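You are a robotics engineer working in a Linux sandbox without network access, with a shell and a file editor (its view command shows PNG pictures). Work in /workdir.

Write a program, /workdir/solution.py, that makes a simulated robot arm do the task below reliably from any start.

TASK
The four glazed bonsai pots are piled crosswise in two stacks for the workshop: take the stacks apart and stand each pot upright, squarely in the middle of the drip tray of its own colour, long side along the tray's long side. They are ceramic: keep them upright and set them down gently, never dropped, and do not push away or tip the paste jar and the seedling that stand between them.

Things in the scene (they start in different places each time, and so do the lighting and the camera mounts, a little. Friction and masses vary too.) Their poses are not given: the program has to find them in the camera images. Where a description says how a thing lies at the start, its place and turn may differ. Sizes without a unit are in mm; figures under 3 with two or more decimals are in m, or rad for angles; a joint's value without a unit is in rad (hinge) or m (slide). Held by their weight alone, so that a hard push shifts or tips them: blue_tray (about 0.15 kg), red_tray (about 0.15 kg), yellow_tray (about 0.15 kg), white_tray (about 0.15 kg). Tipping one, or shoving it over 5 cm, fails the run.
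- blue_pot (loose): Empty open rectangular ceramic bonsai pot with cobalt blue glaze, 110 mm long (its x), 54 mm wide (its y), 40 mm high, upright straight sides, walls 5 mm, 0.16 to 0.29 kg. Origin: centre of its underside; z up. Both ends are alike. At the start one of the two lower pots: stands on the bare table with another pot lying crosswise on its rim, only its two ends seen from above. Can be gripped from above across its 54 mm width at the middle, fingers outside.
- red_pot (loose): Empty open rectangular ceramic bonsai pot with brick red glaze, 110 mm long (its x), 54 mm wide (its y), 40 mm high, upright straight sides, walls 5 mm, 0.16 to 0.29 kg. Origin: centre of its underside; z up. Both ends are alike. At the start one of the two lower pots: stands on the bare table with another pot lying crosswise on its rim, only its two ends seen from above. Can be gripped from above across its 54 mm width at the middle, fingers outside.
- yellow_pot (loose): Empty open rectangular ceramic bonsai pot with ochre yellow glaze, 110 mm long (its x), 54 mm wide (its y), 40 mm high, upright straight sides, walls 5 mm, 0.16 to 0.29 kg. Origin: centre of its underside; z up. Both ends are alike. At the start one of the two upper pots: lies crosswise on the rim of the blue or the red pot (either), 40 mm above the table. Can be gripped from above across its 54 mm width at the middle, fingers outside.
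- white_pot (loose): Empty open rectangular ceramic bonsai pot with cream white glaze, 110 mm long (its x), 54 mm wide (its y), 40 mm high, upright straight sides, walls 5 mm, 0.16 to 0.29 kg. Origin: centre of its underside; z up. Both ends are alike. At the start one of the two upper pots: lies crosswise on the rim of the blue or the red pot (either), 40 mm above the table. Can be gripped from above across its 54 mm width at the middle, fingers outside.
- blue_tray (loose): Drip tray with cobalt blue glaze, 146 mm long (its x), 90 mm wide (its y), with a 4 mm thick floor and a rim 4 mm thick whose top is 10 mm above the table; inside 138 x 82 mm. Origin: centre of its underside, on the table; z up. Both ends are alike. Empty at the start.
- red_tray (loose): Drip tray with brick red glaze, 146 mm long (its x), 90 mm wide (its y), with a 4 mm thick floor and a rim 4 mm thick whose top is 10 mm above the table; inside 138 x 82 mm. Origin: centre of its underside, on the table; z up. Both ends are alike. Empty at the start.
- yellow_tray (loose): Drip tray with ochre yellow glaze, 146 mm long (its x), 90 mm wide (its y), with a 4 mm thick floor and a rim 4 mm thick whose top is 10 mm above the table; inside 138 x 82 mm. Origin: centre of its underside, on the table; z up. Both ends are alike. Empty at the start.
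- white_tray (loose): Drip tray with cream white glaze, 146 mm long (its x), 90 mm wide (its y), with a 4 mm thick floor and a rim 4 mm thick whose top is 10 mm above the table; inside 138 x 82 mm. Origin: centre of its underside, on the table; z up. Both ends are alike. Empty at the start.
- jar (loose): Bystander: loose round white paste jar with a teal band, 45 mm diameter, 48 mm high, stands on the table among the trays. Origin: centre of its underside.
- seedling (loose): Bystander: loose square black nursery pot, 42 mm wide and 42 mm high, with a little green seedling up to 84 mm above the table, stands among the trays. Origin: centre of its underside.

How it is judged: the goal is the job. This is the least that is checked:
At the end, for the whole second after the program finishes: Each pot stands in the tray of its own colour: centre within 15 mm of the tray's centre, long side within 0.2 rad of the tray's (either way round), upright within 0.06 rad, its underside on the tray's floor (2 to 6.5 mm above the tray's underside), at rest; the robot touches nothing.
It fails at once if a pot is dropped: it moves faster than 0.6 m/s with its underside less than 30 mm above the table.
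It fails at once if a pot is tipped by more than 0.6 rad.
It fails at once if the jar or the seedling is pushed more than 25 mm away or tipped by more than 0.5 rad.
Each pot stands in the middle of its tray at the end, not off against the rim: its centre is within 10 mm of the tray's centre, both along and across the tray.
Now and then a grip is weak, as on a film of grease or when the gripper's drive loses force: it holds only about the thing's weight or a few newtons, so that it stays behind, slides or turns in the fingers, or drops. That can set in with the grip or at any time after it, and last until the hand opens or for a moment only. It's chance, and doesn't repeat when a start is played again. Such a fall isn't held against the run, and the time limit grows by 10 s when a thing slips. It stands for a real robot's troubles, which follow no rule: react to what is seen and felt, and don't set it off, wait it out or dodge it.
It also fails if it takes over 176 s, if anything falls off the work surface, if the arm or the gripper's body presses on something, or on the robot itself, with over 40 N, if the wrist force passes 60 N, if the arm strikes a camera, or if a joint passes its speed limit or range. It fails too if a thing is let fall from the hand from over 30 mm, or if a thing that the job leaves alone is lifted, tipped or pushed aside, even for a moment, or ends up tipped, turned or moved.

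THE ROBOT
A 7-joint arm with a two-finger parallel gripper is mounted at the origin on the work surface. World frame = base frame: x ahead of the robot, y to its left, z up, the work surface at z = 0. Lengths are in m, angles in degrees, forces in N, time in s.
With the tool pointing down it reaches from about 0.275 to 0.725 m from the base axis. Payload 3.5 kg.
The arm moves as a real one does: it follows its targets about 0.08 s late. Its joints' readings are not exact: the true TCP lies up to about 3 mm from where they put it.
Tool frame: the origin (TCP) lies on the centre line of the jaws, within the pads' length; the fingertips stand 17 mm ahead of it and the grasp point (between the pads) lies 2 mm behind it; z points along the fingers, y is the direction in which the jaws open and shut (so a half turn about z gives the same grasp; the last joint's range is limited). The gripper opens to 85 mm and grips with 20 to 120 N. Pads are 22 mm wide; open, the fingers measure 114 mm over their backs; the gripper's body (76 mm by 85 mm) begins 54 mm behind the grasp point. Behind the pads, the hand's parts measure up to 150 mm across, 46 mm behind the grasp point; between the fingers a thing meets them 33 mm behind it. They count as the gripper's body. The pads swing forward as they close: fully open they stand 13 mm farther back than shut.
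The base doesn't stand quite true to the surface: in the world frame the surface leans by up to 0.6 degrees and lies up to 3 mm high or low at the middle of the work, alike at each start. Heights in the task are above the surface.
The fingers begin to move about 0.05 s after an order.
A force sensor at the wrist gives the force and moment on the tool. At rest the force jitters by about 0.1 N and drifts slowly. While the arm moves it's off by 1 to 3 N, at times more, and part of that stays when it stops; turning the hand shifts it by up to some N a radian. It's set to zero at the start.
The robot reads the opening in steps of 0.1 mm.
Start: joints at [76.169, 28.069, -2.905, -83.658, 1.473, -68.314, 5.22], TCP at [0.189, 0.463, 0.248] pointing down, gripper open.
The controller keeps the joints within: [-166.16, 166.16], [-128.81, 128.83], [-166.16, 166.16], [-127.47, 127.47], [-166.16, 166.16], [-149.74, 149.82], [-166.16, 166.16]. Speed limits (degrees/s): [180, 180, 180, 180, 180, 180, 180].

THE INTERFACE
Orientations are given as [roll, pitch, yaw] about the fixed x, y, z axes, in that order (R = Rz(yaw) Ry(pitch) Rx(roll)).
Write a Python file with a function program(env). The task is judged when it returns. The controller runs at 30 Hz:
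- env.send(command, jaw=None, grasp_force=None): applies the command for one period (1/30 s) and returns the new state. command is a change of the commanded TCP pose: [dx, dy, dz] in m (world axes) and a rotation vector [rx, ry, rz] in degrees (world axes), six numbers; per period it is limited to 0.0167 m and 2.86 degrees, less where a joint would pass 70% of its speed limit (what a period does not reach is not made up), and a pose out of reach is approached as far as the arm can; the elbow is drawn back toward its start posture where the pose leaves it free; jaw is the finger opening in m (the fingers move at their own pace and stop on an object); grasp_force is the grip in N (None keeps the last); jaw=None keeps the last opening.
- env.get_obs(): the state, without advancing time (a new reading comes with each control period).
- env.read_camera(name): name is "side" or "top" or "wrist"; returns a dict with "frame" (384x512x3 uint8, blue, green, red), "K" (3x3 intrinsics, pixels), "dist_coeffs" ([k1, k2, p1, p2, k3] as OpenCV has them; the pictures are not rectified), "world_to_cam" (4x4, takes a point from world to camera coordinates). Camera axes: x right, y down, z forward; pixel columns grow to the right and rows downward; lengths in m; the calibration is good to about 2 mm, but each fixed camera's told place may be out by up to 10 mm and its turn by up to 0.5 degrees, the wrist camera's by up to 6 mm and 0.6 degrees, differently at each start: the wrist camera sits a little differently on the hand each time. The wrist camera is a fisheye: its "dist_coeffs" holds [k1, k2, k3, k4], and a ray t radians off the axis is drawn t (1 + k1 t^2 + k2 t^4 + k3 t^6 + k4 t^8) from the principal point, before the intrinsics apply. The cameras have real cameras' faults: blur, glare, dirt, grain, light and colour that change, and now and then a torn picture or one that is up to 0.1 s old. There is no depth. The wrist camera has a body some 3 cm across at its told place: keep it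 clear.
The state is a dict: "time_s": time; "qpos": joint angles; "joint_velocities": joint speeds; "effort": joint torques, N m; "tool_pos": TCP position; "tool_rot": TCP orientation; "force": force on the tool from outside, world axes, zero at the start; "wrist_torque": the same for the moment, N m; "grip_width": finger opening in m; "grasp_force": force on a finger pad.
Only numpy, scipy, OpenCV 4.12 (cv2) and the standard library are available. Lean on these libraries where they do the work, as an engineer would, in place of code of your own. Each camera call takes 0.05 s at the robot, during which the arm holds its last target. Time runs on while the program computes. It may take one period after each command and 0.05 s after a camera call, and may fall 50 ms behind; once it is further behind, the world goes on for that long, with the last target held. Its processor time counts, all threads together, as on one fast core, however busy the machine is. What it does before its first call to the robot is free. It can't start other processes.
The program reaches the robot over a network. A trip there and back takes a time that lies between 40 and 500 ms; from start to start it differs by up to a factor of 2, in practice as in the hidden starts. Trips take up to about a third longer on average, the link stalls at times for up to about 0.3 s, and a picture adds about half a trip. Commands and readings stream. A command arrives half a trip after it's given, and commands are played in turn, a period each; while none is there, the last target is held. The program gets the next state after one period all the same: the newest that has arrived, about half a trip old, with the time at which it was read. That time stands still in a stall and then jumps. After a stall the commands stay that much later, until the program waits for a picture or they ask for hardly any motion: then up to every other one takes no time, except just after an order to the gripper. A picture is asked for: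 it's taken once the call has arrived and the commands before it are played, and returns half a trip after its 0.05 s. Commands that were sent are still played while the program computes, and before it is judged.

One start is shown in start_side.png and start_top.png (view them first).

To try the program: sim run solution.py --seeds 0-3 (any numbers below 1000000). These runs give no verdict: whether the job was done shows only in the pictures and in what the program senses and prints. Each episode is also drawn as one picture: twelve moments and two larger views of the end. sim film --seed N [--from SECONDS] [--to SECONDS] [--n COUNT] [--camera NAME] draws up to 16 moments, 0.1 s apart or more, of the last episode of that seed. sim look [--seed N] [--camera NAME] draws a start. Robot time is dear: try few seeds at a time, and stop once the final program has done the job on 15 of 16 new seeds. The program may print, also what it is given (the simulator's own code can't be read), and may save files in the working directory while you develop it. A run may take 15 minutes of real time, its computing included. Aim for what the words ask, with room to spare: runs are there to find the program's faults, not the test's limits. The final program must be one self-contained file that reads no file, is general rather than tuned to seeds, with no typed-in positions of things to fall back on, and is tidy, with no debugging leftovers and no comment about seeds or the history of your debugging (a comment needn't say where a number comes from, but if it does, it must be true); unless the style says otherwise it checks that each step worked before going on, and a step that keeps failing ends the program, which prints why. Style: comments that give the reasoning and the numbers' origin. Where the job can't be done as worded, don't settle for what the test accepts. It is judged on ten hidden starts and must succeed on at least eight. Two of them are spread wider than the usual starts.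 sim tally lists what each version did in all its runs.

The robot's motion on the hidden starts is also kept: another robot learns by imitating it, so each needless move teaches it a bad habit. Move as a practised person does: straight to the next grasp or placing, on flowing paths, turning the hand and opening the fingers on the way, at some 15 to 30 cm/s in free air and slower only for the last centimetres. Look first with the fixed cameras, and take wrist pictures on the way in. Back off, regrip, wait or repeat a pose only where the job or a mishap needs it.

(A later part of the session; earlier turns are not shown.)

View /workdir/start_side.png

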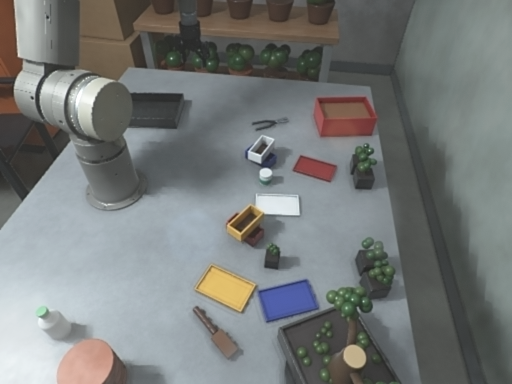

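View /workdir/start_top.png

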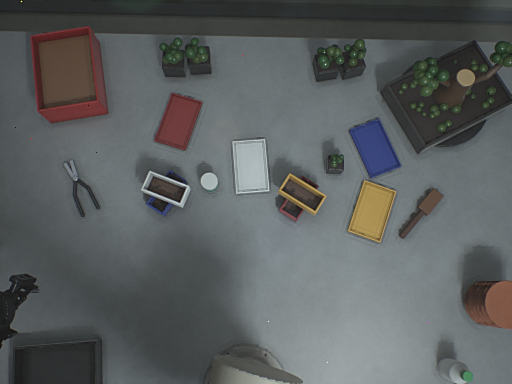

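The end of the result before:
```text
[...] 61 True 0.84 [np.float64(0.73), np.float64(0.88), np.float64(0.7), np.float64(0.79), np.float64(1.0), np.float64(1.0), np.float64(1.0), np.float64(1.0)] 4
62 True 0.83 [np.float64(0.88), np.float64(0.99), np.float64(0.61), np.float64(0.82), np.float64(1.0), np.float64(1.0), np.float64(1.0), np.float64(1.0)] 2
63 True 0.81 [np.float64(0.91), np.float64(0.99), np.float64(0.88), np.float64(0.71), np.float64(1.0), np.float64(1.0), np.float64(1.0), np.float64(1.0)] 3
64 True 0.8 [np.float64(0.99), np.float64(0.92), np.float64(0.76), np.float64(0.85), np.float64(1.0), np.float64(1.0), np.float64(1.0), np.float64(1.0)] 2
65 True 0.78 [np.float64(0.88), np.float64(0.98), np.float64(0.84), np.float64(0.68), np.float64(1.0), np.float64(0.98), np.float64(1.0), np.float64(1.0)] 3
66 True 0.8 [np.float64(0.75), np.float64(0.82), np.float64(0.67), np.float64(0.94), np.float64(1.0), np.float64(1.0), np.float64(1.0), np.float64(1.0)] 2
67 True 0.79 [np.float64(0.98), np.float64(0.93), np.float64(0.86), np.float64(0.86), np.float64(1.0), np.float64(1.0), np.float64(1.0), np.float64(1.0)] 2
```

View /workdir/v0.png

View /workdir/v1.png

View /workdir/v2.png

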